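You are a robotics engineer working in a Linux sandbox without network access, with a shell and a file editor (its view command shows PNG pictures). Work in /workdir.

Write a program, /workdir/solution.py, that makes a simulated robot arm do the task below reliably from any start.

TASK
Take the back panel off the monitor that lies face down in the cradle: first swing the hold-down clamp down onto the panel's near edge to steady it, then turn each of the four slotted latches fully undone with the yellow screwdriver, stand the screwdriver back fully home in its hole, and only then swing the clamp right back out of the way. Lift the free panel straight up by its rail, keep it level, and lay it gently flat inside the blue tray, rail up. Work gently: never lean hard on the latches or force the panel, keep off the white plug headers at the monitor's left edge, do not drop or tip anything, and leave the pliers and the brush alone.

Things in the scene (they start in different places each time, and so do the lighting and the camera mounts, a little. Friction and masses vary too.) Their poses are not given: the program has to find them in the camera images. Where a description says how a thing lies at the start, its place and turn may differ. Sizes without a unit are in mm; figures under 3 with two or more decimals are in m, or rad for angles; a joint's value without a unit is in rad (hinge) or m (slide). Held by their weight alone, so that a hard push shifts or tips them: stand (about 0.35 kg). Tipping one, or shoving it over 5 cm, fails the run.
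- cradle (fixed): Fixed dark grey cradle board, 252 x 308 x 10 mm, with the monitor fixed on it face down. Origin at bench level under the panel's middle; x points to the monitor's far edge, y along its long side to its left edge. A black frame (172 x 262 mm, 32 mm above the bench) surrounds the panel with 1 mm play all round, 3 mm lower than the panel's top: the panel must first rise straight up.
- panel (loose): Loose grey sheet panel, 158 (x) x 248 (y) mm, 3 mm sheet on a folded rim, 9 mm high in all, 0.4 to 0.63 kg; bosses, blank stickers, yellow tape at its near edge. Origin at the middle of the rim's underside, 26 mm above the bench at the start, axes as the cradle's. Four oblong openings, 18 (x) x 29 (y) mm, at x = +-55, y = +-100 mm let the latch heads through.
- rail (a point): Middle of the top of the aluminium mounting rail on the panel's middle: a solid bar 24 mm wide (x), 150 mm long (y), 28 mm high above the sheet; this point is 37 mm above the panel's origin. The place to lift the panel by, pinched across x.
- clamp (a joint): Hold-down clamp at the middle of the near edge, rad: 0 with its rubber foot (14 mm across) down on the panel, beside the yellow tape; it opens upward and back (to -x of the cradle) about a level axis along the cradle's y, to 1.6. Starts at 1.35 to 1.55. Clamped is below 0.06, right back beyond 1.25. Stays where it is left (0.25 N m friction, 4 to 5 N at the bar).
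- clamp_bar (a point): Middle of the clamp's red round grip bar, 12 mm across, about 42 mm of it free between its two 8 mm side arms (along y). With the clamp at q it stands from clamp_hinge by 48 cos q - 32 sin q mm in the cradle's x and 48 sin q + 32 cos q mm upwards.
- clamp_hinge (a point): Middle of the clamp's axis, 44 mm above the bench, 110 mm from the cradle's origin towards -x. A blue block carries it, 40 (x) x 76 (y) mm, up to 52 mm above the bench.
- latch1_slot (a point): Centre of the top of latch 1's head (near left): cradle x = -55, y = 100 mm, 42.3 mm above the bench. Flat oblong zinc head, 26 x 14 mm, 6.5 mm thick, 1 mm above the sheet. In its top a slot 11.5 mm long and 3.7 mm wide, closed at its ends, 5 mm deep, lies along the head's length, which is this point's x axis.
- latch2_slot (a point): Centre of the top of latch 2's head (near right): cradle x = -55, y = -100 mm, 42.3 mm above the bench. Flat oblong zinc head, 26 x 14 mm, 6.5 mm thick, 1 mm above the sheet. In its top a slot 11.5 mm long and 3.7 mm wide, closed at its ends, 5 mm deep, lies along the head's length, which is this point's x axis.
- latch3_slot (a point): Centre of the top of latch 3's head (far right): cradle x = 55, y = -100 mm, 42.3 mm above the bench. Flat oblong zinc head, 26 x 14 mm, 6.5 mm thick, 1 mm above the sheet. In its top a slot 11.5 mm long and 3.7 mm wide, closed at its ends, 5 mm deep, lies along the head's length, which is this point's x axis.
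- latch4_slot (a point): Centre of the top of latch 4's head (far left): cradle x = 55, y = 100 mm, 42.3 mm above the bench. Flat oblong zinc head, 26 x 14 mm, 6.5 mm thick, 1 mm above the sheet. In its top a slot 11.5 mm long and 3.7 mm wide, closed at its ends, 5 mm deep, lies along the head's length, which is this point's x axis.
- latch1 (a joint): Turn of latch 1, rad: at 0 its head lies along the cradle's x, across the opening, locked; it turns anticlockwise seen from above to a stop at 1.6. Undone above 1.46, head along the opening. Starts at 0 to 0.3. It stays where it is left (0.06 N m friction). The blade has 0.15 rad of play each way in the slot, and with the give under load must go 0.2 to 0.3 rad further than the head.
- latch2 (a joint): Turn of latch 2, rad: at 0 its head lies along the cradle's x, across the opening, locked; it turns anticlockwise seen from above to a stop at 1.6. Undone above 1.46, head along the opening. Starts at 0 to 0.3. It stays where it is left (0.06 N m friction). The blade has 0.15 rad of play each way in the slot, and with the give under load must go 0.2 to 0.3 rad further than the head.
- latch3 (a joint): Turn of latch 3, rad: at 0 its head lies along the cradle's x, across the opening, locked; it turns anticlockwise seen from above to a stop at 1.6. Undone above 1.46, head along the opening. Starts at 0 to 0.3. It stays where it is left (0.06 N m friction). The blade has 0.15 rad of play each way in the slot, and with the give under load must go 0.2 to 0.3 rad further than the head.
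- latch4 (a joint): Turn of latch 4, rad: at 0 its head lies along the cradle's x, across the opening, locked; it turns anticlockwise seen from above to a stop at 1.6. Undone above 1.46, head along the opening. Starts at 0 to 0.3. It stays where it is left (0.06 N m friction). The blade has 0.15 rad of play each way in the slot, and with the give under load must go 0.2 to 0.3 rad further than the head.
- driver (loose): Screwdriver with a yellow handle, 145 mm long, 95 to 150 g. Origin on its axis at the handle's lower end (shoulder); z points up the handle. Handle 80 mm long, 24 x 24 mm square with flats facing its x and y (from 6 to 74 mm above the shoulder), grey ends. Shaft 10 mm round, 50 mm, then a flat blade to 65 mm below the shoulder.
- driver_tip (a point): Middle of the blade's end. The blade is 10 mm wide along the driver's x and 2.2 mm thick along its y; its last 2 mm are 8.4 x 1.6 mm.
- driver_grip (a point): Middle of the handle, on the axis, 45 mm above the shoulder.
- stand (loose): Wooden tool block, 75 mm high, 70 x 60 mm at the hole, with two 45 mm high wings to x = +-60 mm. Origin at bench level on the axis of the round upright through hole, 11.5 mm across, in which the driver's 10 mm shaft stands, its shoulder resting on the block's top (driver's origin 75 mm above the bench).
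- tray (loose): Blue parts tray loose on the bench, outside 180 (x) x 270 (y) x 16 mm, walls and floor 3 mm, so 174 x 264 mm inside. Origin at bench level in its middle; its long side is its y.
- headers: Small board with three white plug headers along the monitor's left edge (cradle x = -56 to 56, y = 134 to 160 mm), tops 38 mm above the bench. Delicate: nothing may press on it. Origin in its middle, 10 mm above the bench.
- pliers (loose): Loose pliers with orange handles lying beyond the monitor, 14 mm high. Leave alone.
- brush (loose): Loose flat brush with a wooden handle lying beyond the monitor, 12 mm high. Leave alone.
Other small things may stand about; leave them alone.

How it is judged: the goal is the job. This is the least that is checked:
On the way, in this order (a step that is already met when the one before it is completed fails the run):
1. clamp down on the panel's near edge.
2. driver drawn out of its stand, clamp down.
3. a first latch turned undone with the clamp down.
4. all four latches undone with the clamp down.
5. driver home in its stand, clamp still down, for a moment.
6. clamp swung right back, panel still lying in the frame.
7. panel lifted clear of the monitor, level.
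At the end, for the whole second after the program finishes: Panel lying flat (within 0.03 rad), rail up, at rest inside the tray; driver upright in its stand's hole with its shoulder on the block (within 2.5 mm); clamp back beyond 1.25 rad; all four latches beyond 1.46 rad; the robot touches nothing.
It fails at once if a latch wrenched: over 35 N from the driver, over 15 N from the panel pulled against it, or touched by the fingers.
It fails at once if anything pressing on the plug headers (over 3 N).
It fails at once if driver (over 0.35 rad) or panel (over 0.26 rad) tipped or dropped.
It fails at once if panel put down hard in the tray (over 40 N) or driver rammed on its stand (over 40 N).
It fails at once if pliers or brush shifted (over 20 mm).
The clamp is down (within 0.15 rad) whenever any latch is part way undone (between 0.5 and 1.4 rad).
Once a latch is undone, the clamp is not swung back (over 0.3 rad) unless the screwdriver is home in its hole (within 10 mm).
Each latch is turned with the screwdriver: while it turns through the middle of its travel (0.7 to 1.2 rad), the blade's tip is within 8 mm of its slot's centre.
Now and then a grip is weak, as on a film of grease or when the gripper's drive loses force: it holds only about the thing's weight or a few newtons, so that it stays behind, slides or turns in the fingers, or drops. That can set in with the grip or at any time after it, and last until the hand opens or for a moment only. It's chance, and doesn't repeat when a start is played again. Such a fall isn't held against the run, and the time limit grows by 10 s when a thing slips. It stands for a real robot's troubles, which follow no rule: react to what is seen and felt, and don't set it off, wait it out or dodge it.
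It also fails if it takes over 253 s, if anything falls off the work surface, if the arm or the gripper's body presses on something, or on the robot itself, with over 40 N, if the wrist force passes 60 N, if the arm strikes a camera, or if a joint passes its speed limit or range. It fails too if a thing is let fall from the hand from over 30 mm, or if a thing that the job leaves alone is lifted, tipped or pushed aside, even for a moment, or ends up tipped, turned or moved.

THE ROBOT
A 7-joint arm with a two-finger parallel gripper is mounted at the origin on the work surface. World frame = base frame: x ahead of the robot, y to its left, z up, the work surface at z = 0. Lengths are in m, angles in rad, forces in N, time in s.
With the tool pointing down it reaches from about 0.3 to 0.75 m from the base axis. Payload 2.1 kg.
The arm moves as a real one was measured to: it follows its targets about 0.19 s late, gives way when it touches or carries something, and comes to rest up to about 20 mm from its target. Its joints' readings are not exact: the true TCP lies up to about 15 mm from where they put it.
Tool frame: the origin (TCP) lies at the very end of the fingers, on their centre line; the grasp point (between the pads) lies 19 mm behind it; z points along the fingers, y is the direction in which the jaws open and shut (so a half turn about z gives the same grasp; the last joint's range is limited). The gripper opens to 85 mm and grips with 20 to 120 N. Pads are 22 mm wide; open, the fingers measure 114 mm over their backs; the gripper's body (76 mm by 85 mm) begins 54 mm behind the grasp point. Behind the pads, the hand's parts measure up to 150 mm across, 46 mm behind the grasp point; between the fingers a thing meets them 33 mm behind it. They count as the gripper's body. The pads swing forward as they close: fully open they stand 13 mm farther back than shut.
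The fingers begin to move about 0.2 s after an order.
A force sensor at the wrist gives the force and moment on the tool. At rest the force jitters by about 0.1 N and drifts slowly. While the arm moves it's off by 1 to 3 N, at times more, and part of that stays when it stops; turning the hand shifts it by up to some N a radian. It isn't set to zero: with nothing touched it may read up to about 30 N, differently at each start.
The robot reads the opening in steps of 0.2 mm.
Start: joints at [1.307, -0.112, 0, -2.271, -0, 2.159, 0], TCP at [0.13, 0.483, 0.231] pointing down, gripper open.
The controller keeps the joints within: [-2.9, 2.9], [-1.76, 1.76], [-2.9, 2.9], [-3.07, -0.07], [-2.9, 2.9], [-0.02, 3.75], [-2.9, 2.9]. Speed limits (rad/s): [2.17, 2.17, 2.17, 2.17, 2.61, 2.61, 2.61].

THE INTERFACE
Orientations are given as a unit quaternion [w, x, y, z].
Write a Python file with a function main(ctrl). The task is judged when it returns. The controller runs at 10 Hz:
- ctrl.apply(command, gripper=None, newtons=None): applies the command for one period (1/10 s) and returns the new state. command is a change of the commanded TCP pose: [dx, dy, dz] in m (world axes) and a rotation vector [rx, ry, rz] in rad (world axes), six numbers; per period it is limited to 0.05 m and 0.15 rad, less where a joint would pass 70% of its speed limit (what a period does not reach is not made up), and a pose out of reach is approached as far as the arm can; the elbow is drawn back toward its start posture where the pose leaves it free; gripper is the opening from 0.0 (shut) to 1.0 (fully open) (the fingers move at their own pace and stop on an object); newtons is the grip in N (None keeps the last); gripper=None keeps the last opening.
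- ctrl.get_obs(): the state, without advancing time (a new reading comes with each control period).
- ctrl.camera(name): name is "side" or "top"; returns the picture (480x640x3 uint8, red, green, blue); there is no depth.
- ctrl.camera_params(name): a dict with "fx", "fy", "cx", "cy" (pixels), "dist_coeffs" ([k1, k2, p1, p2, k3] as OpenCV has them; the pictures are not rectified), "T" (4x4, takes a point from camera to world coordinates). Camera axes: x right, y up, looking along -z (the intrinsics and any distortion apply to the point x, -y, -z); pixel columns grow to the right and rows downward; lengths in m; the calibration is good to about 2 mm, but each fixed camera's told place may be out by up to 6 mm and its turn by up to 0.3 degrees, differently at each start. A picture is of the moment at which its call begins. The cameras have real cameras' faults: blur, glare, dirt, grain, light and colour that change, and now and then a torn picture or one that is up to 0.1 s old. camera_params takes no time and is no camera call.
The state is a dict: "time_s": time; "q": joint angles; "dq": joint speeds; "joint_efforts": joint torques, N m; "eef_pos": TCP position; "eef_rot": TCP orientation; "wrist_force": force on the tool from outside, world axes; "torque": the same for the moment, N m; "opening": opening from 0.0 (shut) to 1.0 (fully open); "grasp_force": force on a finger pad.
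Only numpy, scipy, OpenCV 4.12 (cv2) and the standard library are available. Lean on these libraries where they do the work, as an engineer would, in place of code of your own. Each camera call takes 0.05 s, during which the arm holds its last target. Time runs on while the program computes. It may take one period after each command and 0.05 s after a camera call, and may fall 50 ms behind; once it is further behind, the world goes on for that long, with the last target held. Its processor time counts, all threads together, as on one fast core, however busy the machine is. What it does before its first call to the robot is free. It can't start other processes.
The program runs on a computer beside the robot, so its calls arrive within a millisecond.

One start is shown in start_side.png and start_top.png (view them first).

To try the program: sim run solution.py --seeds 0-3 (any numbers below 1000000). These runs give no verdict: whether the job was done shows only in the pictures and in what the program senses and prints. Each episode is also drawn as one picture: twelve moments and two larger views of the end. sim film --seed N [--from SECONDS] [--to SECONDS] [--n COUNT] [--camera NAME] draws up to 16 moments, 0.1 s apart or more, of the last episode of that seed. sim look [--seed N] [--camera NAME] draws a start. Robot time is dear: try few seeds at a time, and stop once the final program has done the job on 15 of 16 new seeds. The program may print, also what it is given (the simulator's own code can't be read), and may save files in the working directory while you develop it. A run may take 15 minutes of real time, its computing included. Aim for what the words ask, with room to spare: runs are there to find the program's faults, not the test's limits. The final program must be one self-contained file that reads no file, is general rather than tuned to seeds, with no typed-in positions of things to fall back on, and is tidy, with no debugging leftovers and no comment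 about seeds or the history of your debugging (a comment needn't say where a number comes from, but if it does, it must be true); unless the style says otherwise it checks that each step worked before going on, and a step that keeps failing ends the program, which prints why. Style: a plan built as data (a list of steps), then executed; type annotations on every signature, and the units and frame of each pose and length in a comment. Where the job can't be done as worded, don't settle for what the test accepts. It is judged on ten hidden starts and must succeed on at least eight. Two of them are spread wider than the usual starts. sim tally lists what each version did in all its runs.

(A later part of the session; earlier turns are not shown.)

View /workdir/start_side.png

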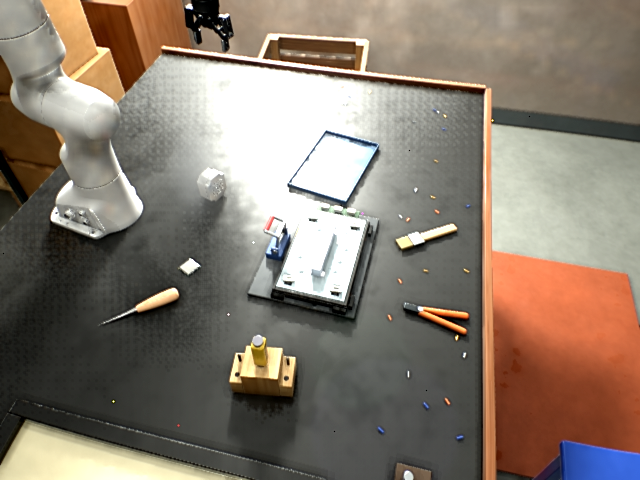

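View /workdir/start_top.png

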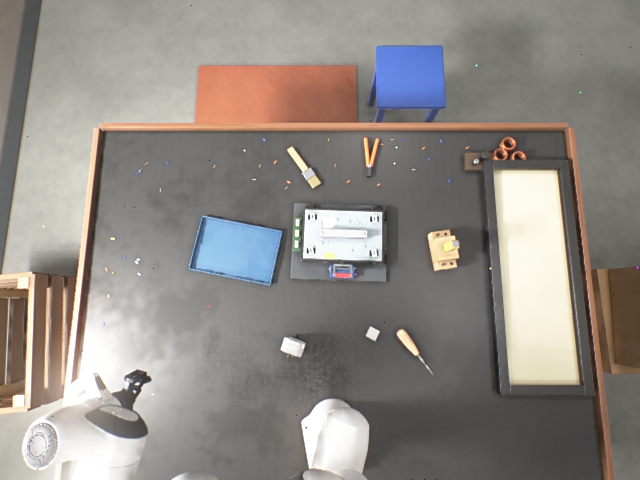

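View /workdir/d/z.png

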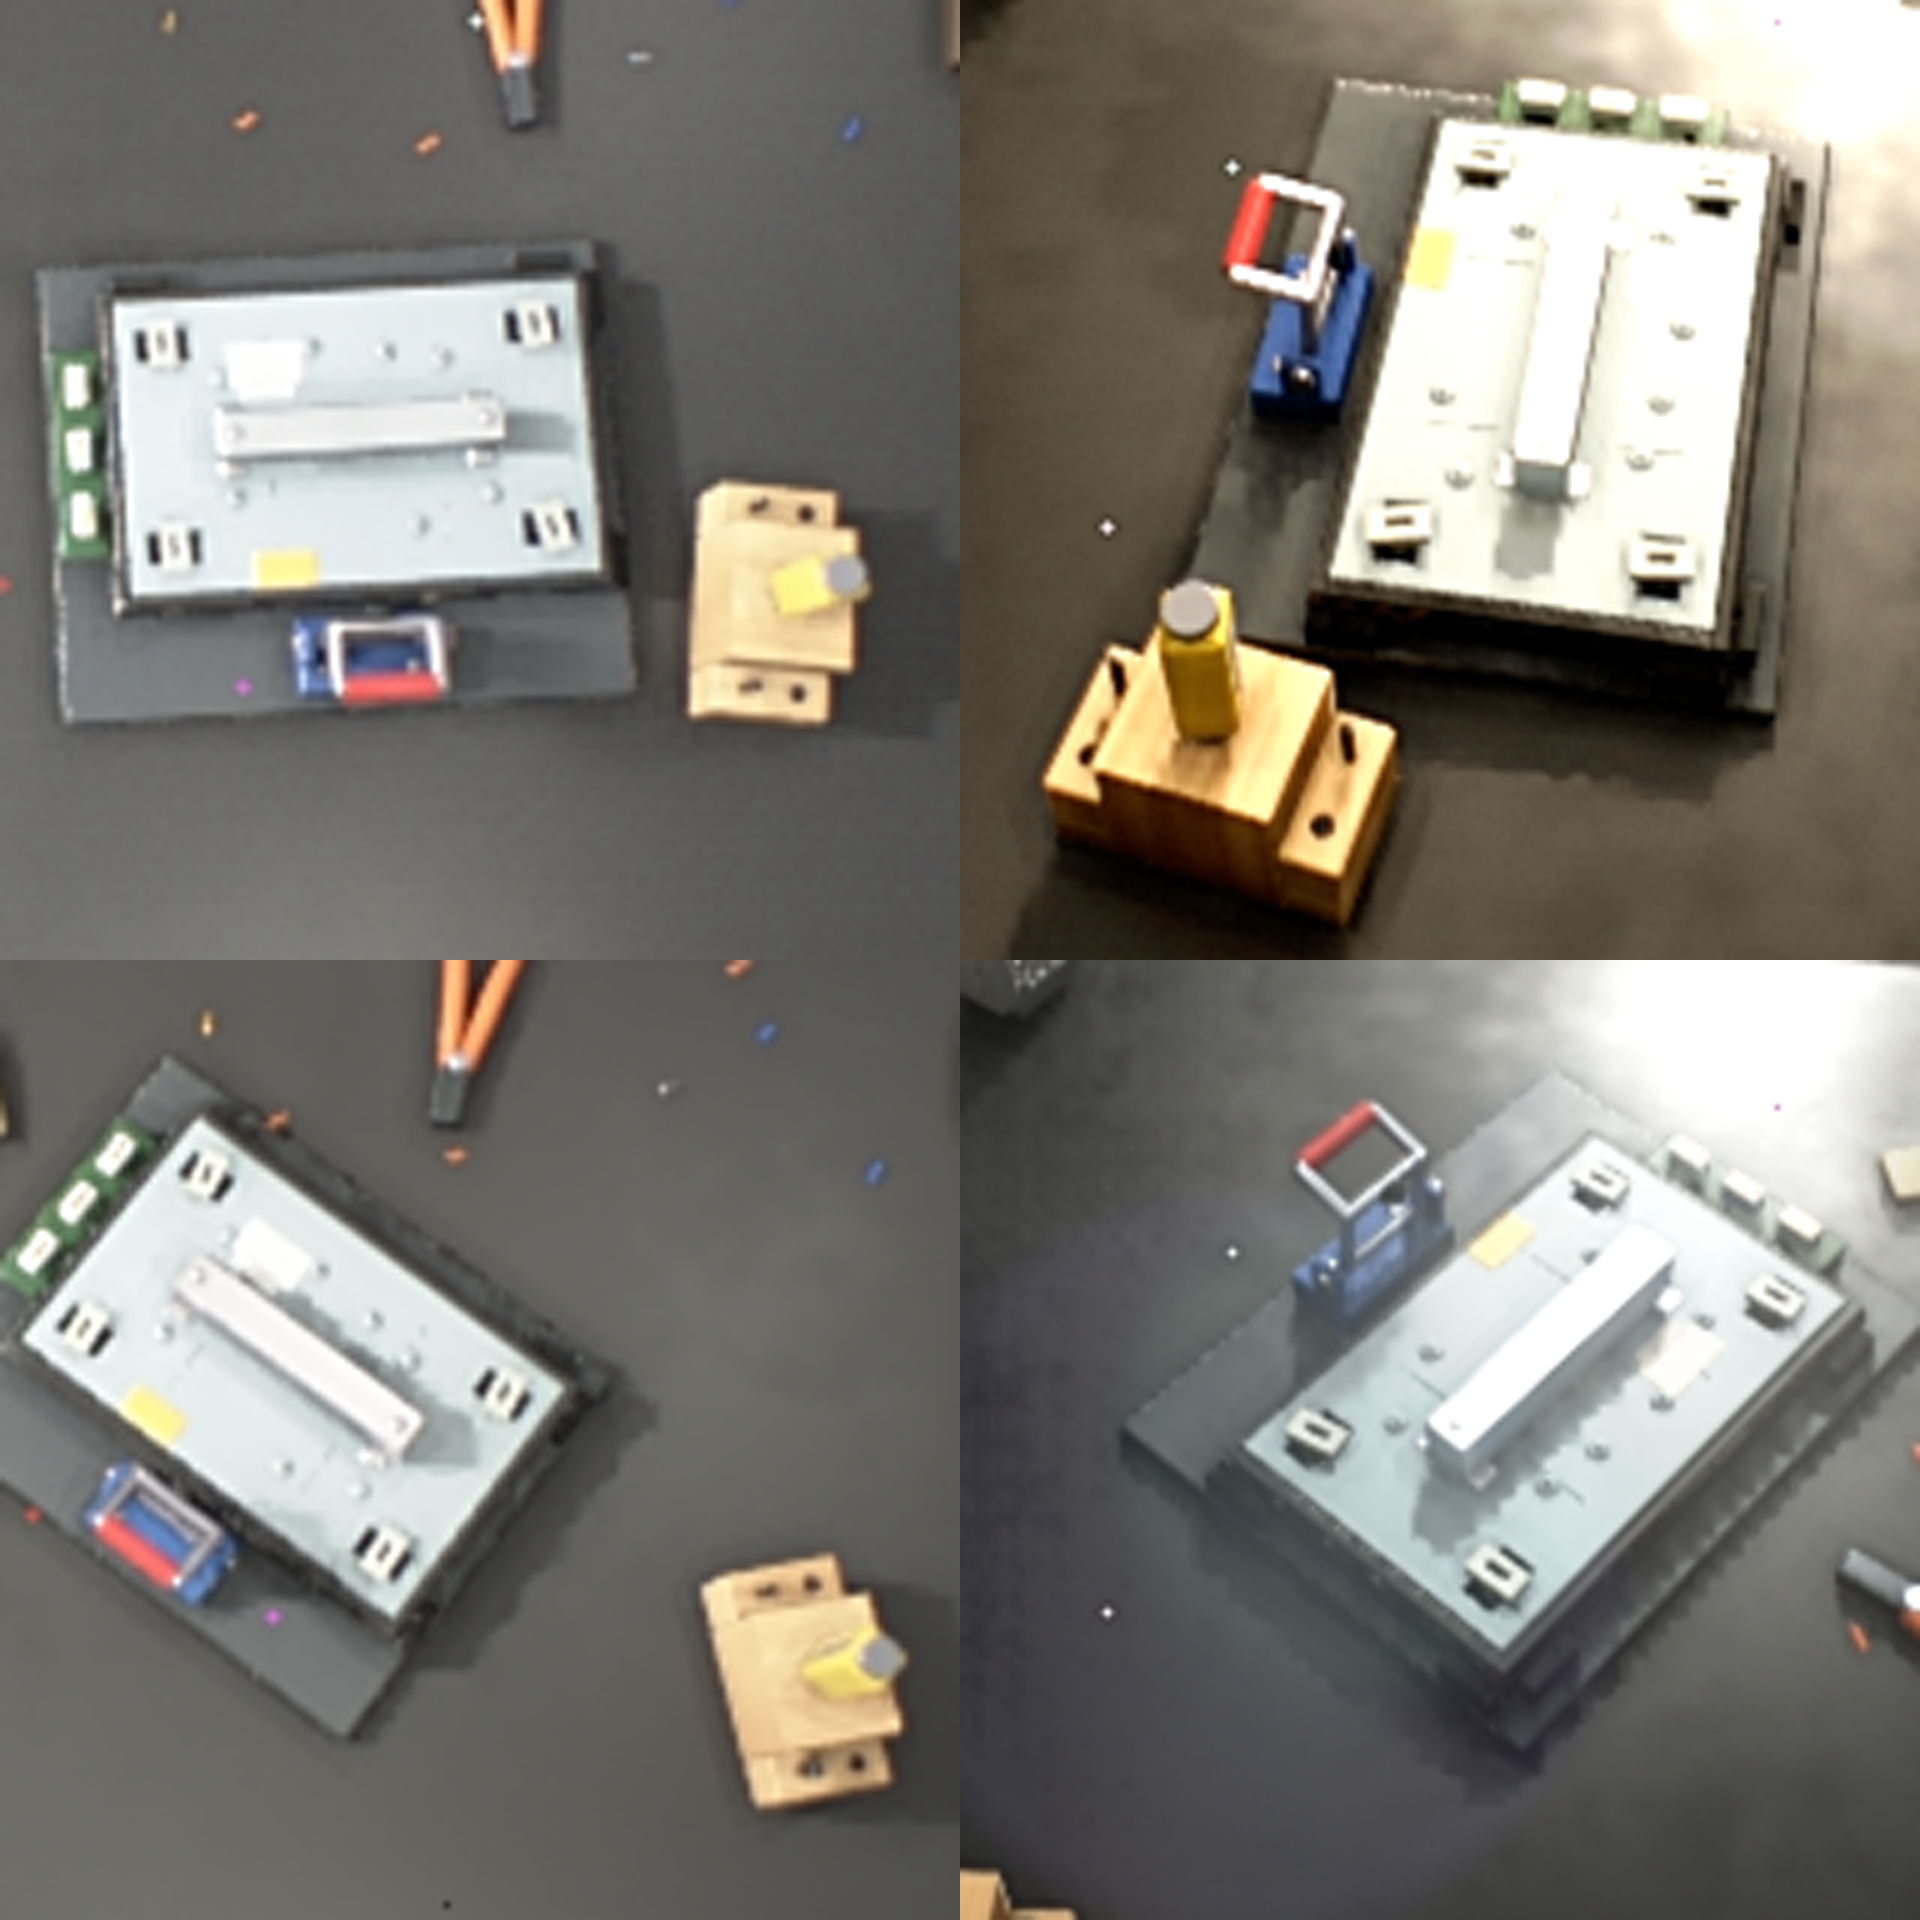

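```bash
cd /workdir; cat > probe1.py <<'E'
import numpy as np, cv2, pickle
from scipy.spatial.transform import Rotation as R
def main(ctrl):
    L=[]; o=ctrl.get_obs(); 
    rot=lambda o:R.from_quat(o['eef_rot'],scalar_first=True)
    c=o['eef_pos'].copy(); cr=rot(o); tag=['']
    def step(p,r,g=None):
        nonlocal c,cr,o
        o=ctrl.apply(np.r_[p-c,(r*cr.inv()).as_rotvec()],gripper=g); c=p.copy(); cr=r
        L.append((tag[0],c.copy(),cr.as_quat(),dict(o)))
    def go(p,r,T,hold=0,g=None):
        p0=c.copy(); r0=cr; d=(r*r0.inv()).as_rotvec(); n=int(T*10)
        for i in range(1,n+1):
            s=i/n; s=s*s*(3-2*s) if T<3.9 else s
            step(p0+(np.array(p)-p0)*s,R.from_rotvec(d*s)*r0,g)
        for i in range(int(hold*10)): step(c,cr,g)
    D=lambda a:R.from_euler('z',a)*R.from_euler('x',np.pi)
    P=np.array([.55,-.05,.2]); tag[0]='go'; go(P,D(0),3,1.5,0.0)
    ims=[(ctrl.camera('top'),ctrl.camera('side'),ctrl.get_obs())]
    for ax in range(3):
        tag[0]=f'ramp{ax}'
        e=np.eye(3)[ax]; go(P+.025*e,D(0),4,.3); go(P-.015*e,D(0),4,.3); go(P,D(0),.1,1)
    tag[0]='yaw'; go(P,D(1.5),2,1);ims.append((ctrl.camera('top'),ctrl.camera('side'),ctrl.get_obs())); go(P,D(0),2,1)
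    pickle.dump((L,ims),open('/workdir/d/arm1.pkl','wb'))
E
sim run probe1.py --seeds 3-3; python3 -c "import matplotlib"; ls pics
```

```text
seed 3: ran (41.1 s)
  peaks (forces smoothed over 0.04 s; joint_speed as a share of its limit): {'wrist_N': 0.82, 'joint_speed': 0.43}
seed 3 drawn, picture: /workdir/pics/film_13_3.png
1 run
film_13_3.png
Traceback (most recent call last):
  File "<string>", line 1, in <module>
    import matplotlib
ModuleNotFoundError: No module named 'matplotlib'
```

```bash
cd /workdir; cat > plot.py <<'E'
import numpy as np, cv2
COL=[(0,0,220),(0,150,0),(220,0,0),(0,140,220),(200,0,200),(150,150,0),(0,0,0)]
def plot(t,panels,fn,W=1700,H=230,marks=()):
    out=[]
    for name,Y in panels:
        Y=np.asarray(Y,float).reshape(len(t),-1); im=np.full((H,W,3),255,np.uint8)
        lo,hi=np.nanmin(Y),np.nanmax(Y); hi+=1e-9
        X=(60+(t-t[0])/(t[-1]-t[0])*(W-70)).astype(int); f=lambda v:(H-15-(v-lo)/(hi-lo)*(H-30))
        st=10**np.floor(np.log10((hi-lo)/2)); st*= 1 if (hi-lo)/st<9 else 2
        for v in np.arange(np.ceil(lo/st)*st,hi,st):
            cv2.line(im,(60,int(f(v))),(W,int(f(v))),(225,)*3); cv2.putText(im,f'{v:.4g}',(0,int(f(v))+4),0,.4,(0,0,0))
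        dt=max(1,int((t[-1]-t[0])/25))
        for s in range(int(t[0])+1,int(t[-1])+1,dt):
            x=int(60+(s-t[0])/(t[-1]-t[0])*(W-70)); cv2.line(im,(x,0),(x,H),(225,)*3); cv2.putText(im,str(s),(x,H-2),0,.4,(0,0,0))
        for k in range(Y.shape[1]): cv2.polylines(im,[np.c_[X,f(Y[:,k])].astype(np.int32)],False,COL[k%7],1,cv2.LINE_AA)
        cv2.putText(im,name,(70,14),0,.5,(0,0,0)); out.append(im)
    cv2.imwrite(fn,np.vstack(out))
E
cat > a1.py <<'E'
import pickle,numpy as np,cv2
from plot import plot
from scipy.spatial.transform import Rotation as R
L,ims=pickle.load(open('d/arm1.pkl','rb'))
g=lambda k:np.array([l[3][k] for l in L]); t=g('time_s'); c=np.array([l[1] for l in L]); cr=R.from_quat([l[2] for l in L])
r=R.from_quat(g('eef_rot'),scalar_first=True); P=np.array([.55,-.05,.2]); s=slice(30,None)
plot(t[s],[('cmd',(c-P)[s]*1e3),('pos',(g('eef_pos')-P)[s]*1e3),('roterr mrad',(r*cr.inv()).as_rotvec()[s].clip(-.04,.04)*1e3),('q',(g('q')-g('q')[45])[s].clip(-.08,.08)*1e3),('F',(g('wrist_force')-g('wrist_force')[45])[s]),('T',(g('torque')-g('torque')[45])[s]),('eff',(g('joint_efforts')-g('joint_efforts')[45])[s])],'d/p.png')
cv2.imwrite('d/z.png',cv2.resize(np.vstack([np.hstack(i[:2]) for i in ims]),None,fx=1.4,fy=1.4)[...,::-1])
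print(g('q')[45],g('eef_pos')[45],g('eef_rot')[45], g('opening')[:15])
E
python3 a1.py
```

View /workdir/d/p.png

View /workdir/d/z.png

```text
[ 0.16523252  0.07396326 -0.25675087 -2.14809056  0.01878785  2.22913278
 -0.1006037 ] [ 0.54915191 -0.04943113  0.19642805] [ 2.37499241e-03  9.99986313e-01 -7.88599979e-04  4.59471898e-03] [1.0001171  1.0001171  0.85763466 0.6904918  0.51512881 0.33154567
 0.14248244 0.00274005 0.         0.         0.         0.
 0.         0.         0.        ]
```

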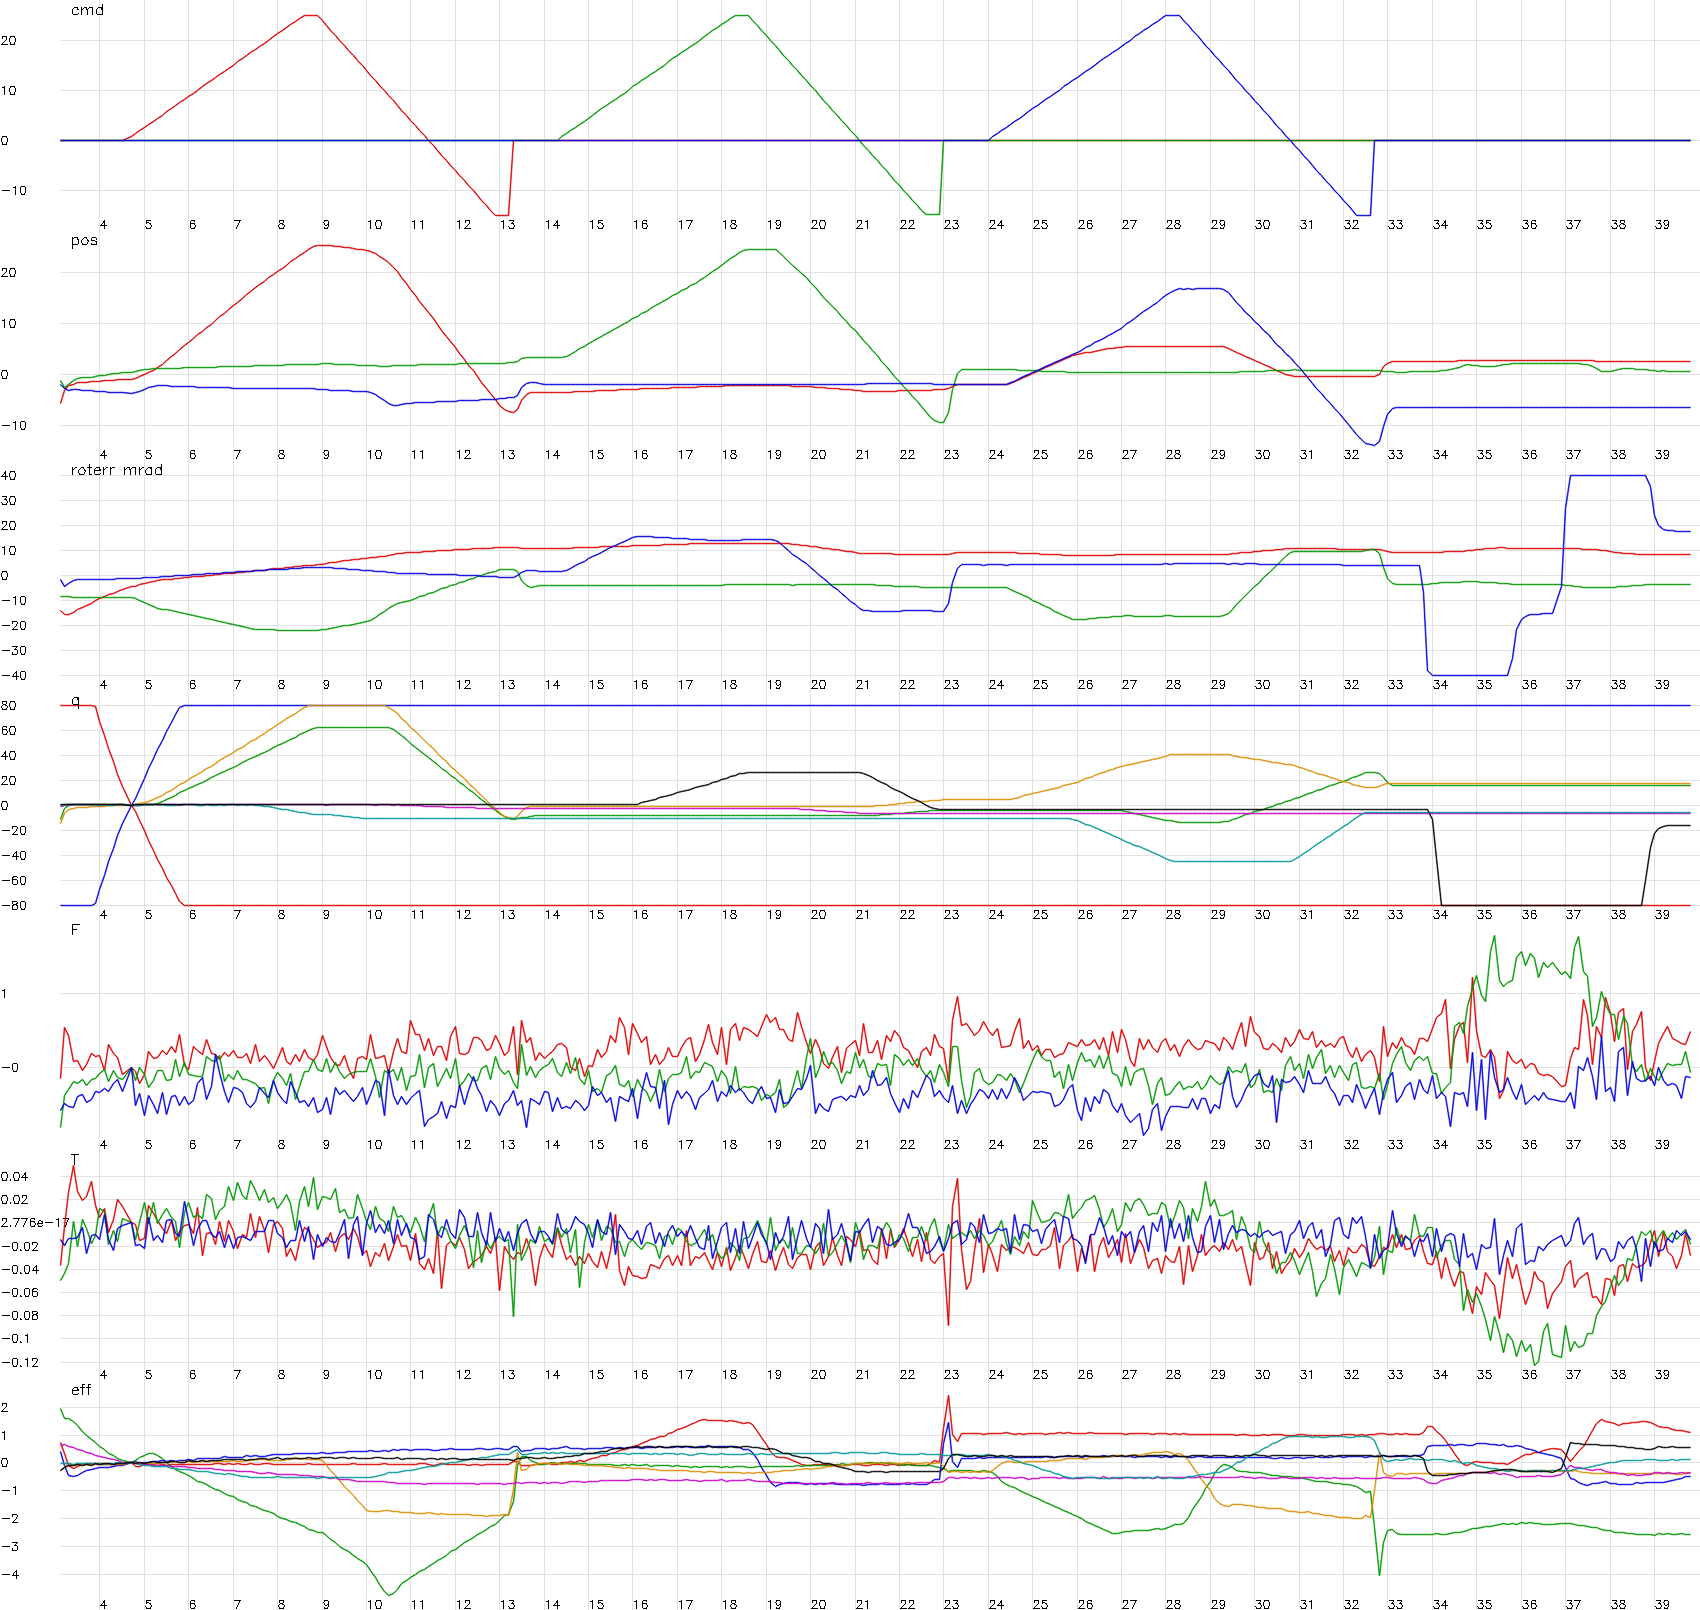

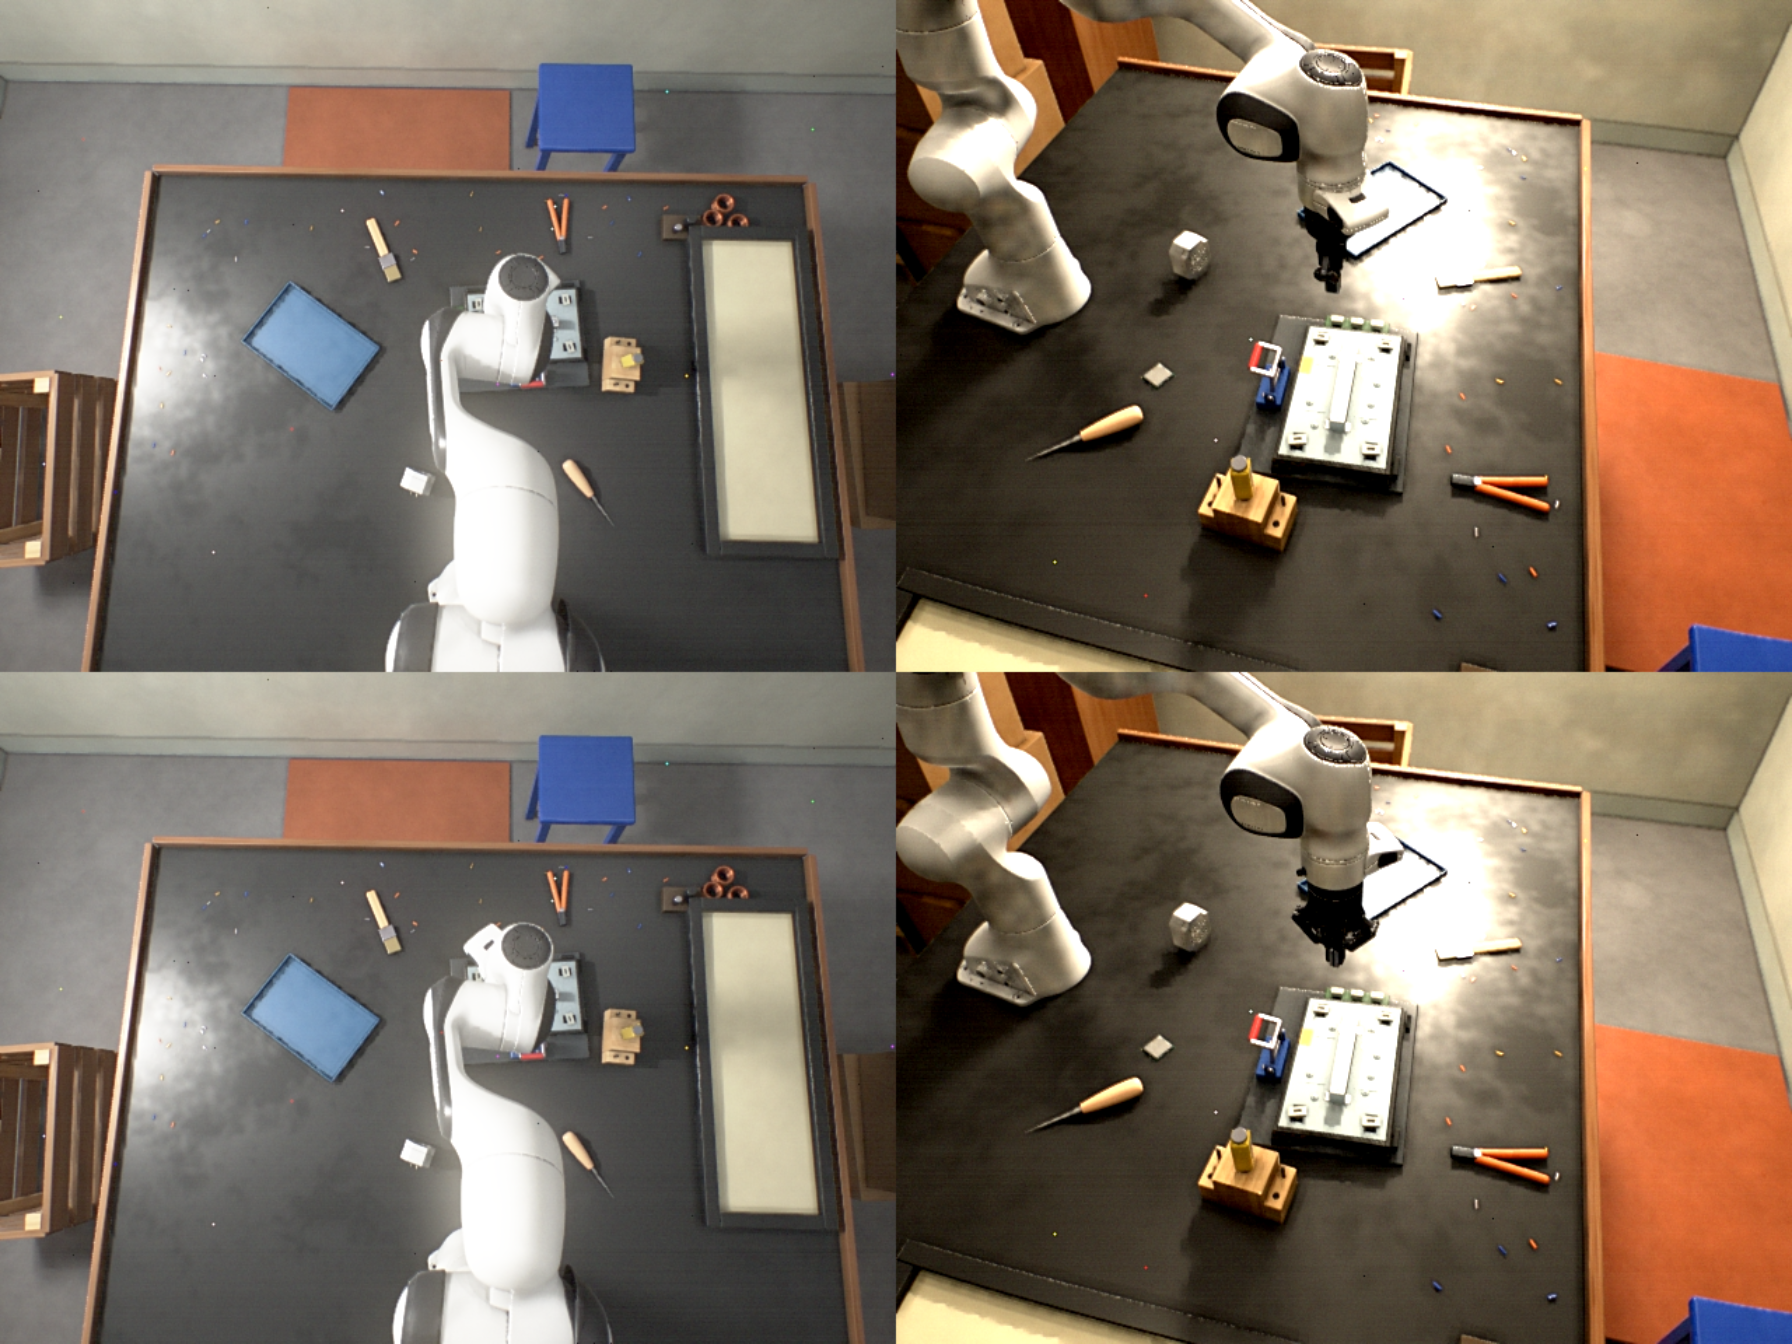

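```bash
cd /workdir; cat > kin.py <<'E'
import numpy as np
from scipy.spatial.transform import Rotation as R
DH=[(0,.333,0),(0,0,-np.pi/2),(0,.316,np.pi/2),(.0825,0,np.pi/2),(-.0825,.384,-np.pi/2),(0,0,np.pi/2),(.088,0,np.pi/2)]
def frames(q):
    T=np.eye(4); out=[]
    for (a,d,al),t in zip(DH,q):
        c,s,ca,sa=np.cos(t),np.sin(t),np.cos(al),np.sin(al)
        T=T@np.array([[c,-s,0,a],[s*ca,c*ca,-sa,-d*sa],[s*sa,c*sa,ca,d*ca],[0,0,0,1]]); out.append(T)
    return np.array(out)
def jac(q,p):
    F=frames(q); z=F[:,:3,2]; return np.vstack([np.cross(z,p-F[:,:3,3]).T,z.T])
E
cat > a2.py <<'E'
import pickle,numpy as np
from kin import *
from plot import plot
np.set_printoptions(precision=4,suppress=True,linewidth=150)
L,ims=pickle.load(open('d/arm1.pkl','rb'))
g=lambda k:np.array([l[3][k] for l in L]); t=g('time_s'); c=np.array([l[1] for l in L]); cr=R.from_quat([l[2] for l in L])
q=g('q');p=g('eef_pos'); r=R.from_quat(g('eef_rot'),scalar_first=True)
for i in (0,50,200,360):
    T=frames(q[i])[-1]; print(T[:3,:3].T@(p[i]-T[:3,3]), R.from_matrix(T[:3,:3].T@r[i].as_matrix()).as_rotvec())
print(np.c_[t,q][::15]); print(g('dq')[135:145]); print(np.diff(q,axis=0)[135:140]*1e3)
print(np.c_[t,(c-c[45])*1e3,(p-c[45])*1e3][[128,129,130,131,132,133,134,135,136,224,225,226,227,228,229,230,231,232]])
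E
python3 a2.py
```

```text
[-0.     -0.      0.2804] [ 0.  0. -0.]
[-0.     -0.      0.2804] [ 0. -0.  0.]
[ 0.     -0.      0.2804] [ 0.  0. -0.]
[0.     0.     0.2804] [ 0.  0. -0.]
[[ 0.1     1.307  -0.1044 -0.     -2.2702 -0.      2.1593  0.    ]
 [ 1.6     0.8965 -0.3731 -0.2641 -2.5625 -0.1166  2.1736  0.0086]
 [ 3.1     0.3543  0.0623 -0.4471 -2.1631  0.0172  2.2291 -0.1006]
 [ 4.7     0.1652  0.074  -0.2568 -2.1481  0.0188  2.2291 -0.1006]
 [ 6.2     0.0658  0.0905 -0.1555 -2.1233  0.0188  2.2291 -0.1006]
 [ 7.7     0.0065  0.1163 -0.0947 -2.0908  0.0188  2.2282 -0.1006]
 [ 9.2    -0.0266  0.136  -0.0605 -2.0645  0.0188  2.2211 -0.1006]
 [10.7    -0.0464  0.1322 -0.0425 -2.0753  0.0188  2.218  -0.1006]
 [12.2    -0.0585  0.0893 -0.0323 -2.1272  0.0166  2.218  -0.1006]
 [13.7    -0.0646  0.0648 -0.0248 -2.1494  0.0157  2.218  -0.1006]
 [15.2    -0.0666  0.0657 -0.0163 -2.1492  0.0157  2.218  -0.1006]
 [16.7    -0.0666  0.0656 -0.0029 -2.1492  0.0157  2.218  -0.0939]
 [18.2    -0.0609  0.0656  0.0063 -2.1492  0.0157  2.218  -0.078 ]
 [19.7    -0.0579  0.0656 -0.0005 -2.1492  0.0156  2.218  -0.0748]
 [21.2    -0.0724  0.0656 -0.0101 -2.1492  0.012   2.218  -0.0757]
 [22.7    -0.0942  0.0694 -0.0155 -2.1446  0.0121  2.218  -0.1025]
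 [24.2    -0.0903  0.0698 -0.0025 -2.1441  0.0121  2.218  -0.1041]
 [25.7    -0.0903  0.0699 -0.0025 -2.1328  0.0121  2.218  -0.1041]
 [27.2    -0.0903  0.0678 -0.0025 -2.1154  0.0121  2.1986 -0.1041]
 [28.7    -0.0903  0.0603 -0.0025 -2.1075  0.012   2.1836 -0.1041]
 [30.2    -0.0903  0.0707 -0.0025 -2.1126  0.0121  2.1836 -0.1041]
 [31.7    -0.0903  0.0893 -0.0025 -2.1259  0.012   2.2047 -0.1041]
 [33.2    -0.0903  0.0894 -0.0025 -2.1312  0.012   2.2235 -0.1041]
 [34.7    -0.0905  0.0894 -0.0002 -2.1312  0.0119  2.2235 -0.6335]
 [36.2    -0.1079  0.0894  0.0177 -2.1312  0.0119  2.2235 -1.5816]
 [37.8    -0.1071  0.0894  0.0144 -2.1312  0.0119  2.2235 -1.0669]
 [39.3    -0.0838  0.0894 -0.0085 -2.1312  0.0118  2.2235 -0.1173]]
[[-0.0021  0.0039  0.0008  0.0034 -0.0005 -0.0004  0.001 ]
 [-0.0035  0.0027  0.0013 -0.0007 -0.0004 -0.0003  0.0001]
 [-0.0034  0.0022  0.0028  0.0007 -0.0009  0.0008  0.0005]
 [-0.0028  0.0014  0.003  -0.0004  0.0003  0.0009 -0.0001]
 [-0.0026  0.0002  0.0023  0.0005 -0.0013 -0.0004 -0.0006]
 [-0.002  -0.0013  0.0022  0.0008 -0.0002 -0.0004  0.0009]
 [-0.0037  0.0008  0.0011  0.0001 -0.0006 -0.     -0.0006]
 [-0.0008 -0.0006  0.0024 -0.0007  0.0011  0.0005 -0.0008]
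 [ 0.0005  0.001   0.0063  0.0004 -0.0004  0.0004 -0.    ]
 [-0.0001  0.0003  0.0102  0.0006 -0.0003 -0.0002  0.0003]]
[[-0.2661  0.3877  0.1699  0.1623 -0.0161  0.0013  0.0057]
 [-0.33    0.3329  0.2221 -0.0006  0.0001 -0.0202  0.0055]
 [-0.3223  0.1334  0.253   0.0088 -0.0083 -0.0108 -0.0126]
 [-0.2931  0.0214  0.2758 -0.0151 -0.007   0.0107  0.0001]
 [-0.2387 -0.017   0.2571  0.0219  0.0166 -0.0208 -0.0006]]
[[ 13.     -15.625    0.       0.      -6.582    2.3198  -4.7139]
 [ 13.1    -15.625    0.       0.      -7.455    2.3414  -4.6079]
 [ 13.2    -15.625    0.       0.      -7.8821   2.3803  -4.4762]
 [ 13.3     -0.625    0.       0.      -7.9973   2.4297  -4.3952]
 [ 13.4     -0.625    0.       0.      -7.4819   2.7344  -3.9816]
 [ 13.5     -0.625    0.       0.      -5.6242   3.2242  -2.5249]
 [ 13.6     -0.625    0.       0.      -4.3899   3.4607  -1.5857]
 [ 13.7     -0.625    0.       0.      -4.0155   3.4943  -1.4197]
 [ 13.8     -0.625    0.       0.      -3.9999   3.4373  -1.56  ]
 [ 22.6     -0.625  -15.       0.      -3.6144  -7.2874  -1.7651]
 [ 22.7     -0.625  -15.       0.      -3.6001  -8.2929  -1.7723]
 [ 22.8     -0.625  -15.       0.      -3.5683  -9.0244  -1.7779]
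 [ 22.9     -0.625  -15.       0.      -3.5607  -9.3102  -1.8097]
 [ 23.      -0.625    0.       0.      -3.5389  -9.2902  -1.8134]
 [ 23.1     -0.625    0.       0.      -3.3342  -7.4424  -1.8138]
 [ 23.2     -0.625    0.       0.      -2.8714  -2.8306  -1.8061]
 [ 23.3     -0.625    0.       0.      -2.5761   0.3195  -1.815 ]
 [ 23.4     -0.625    0.       0.      -2.5225   1.0312  -1.8245]]
```

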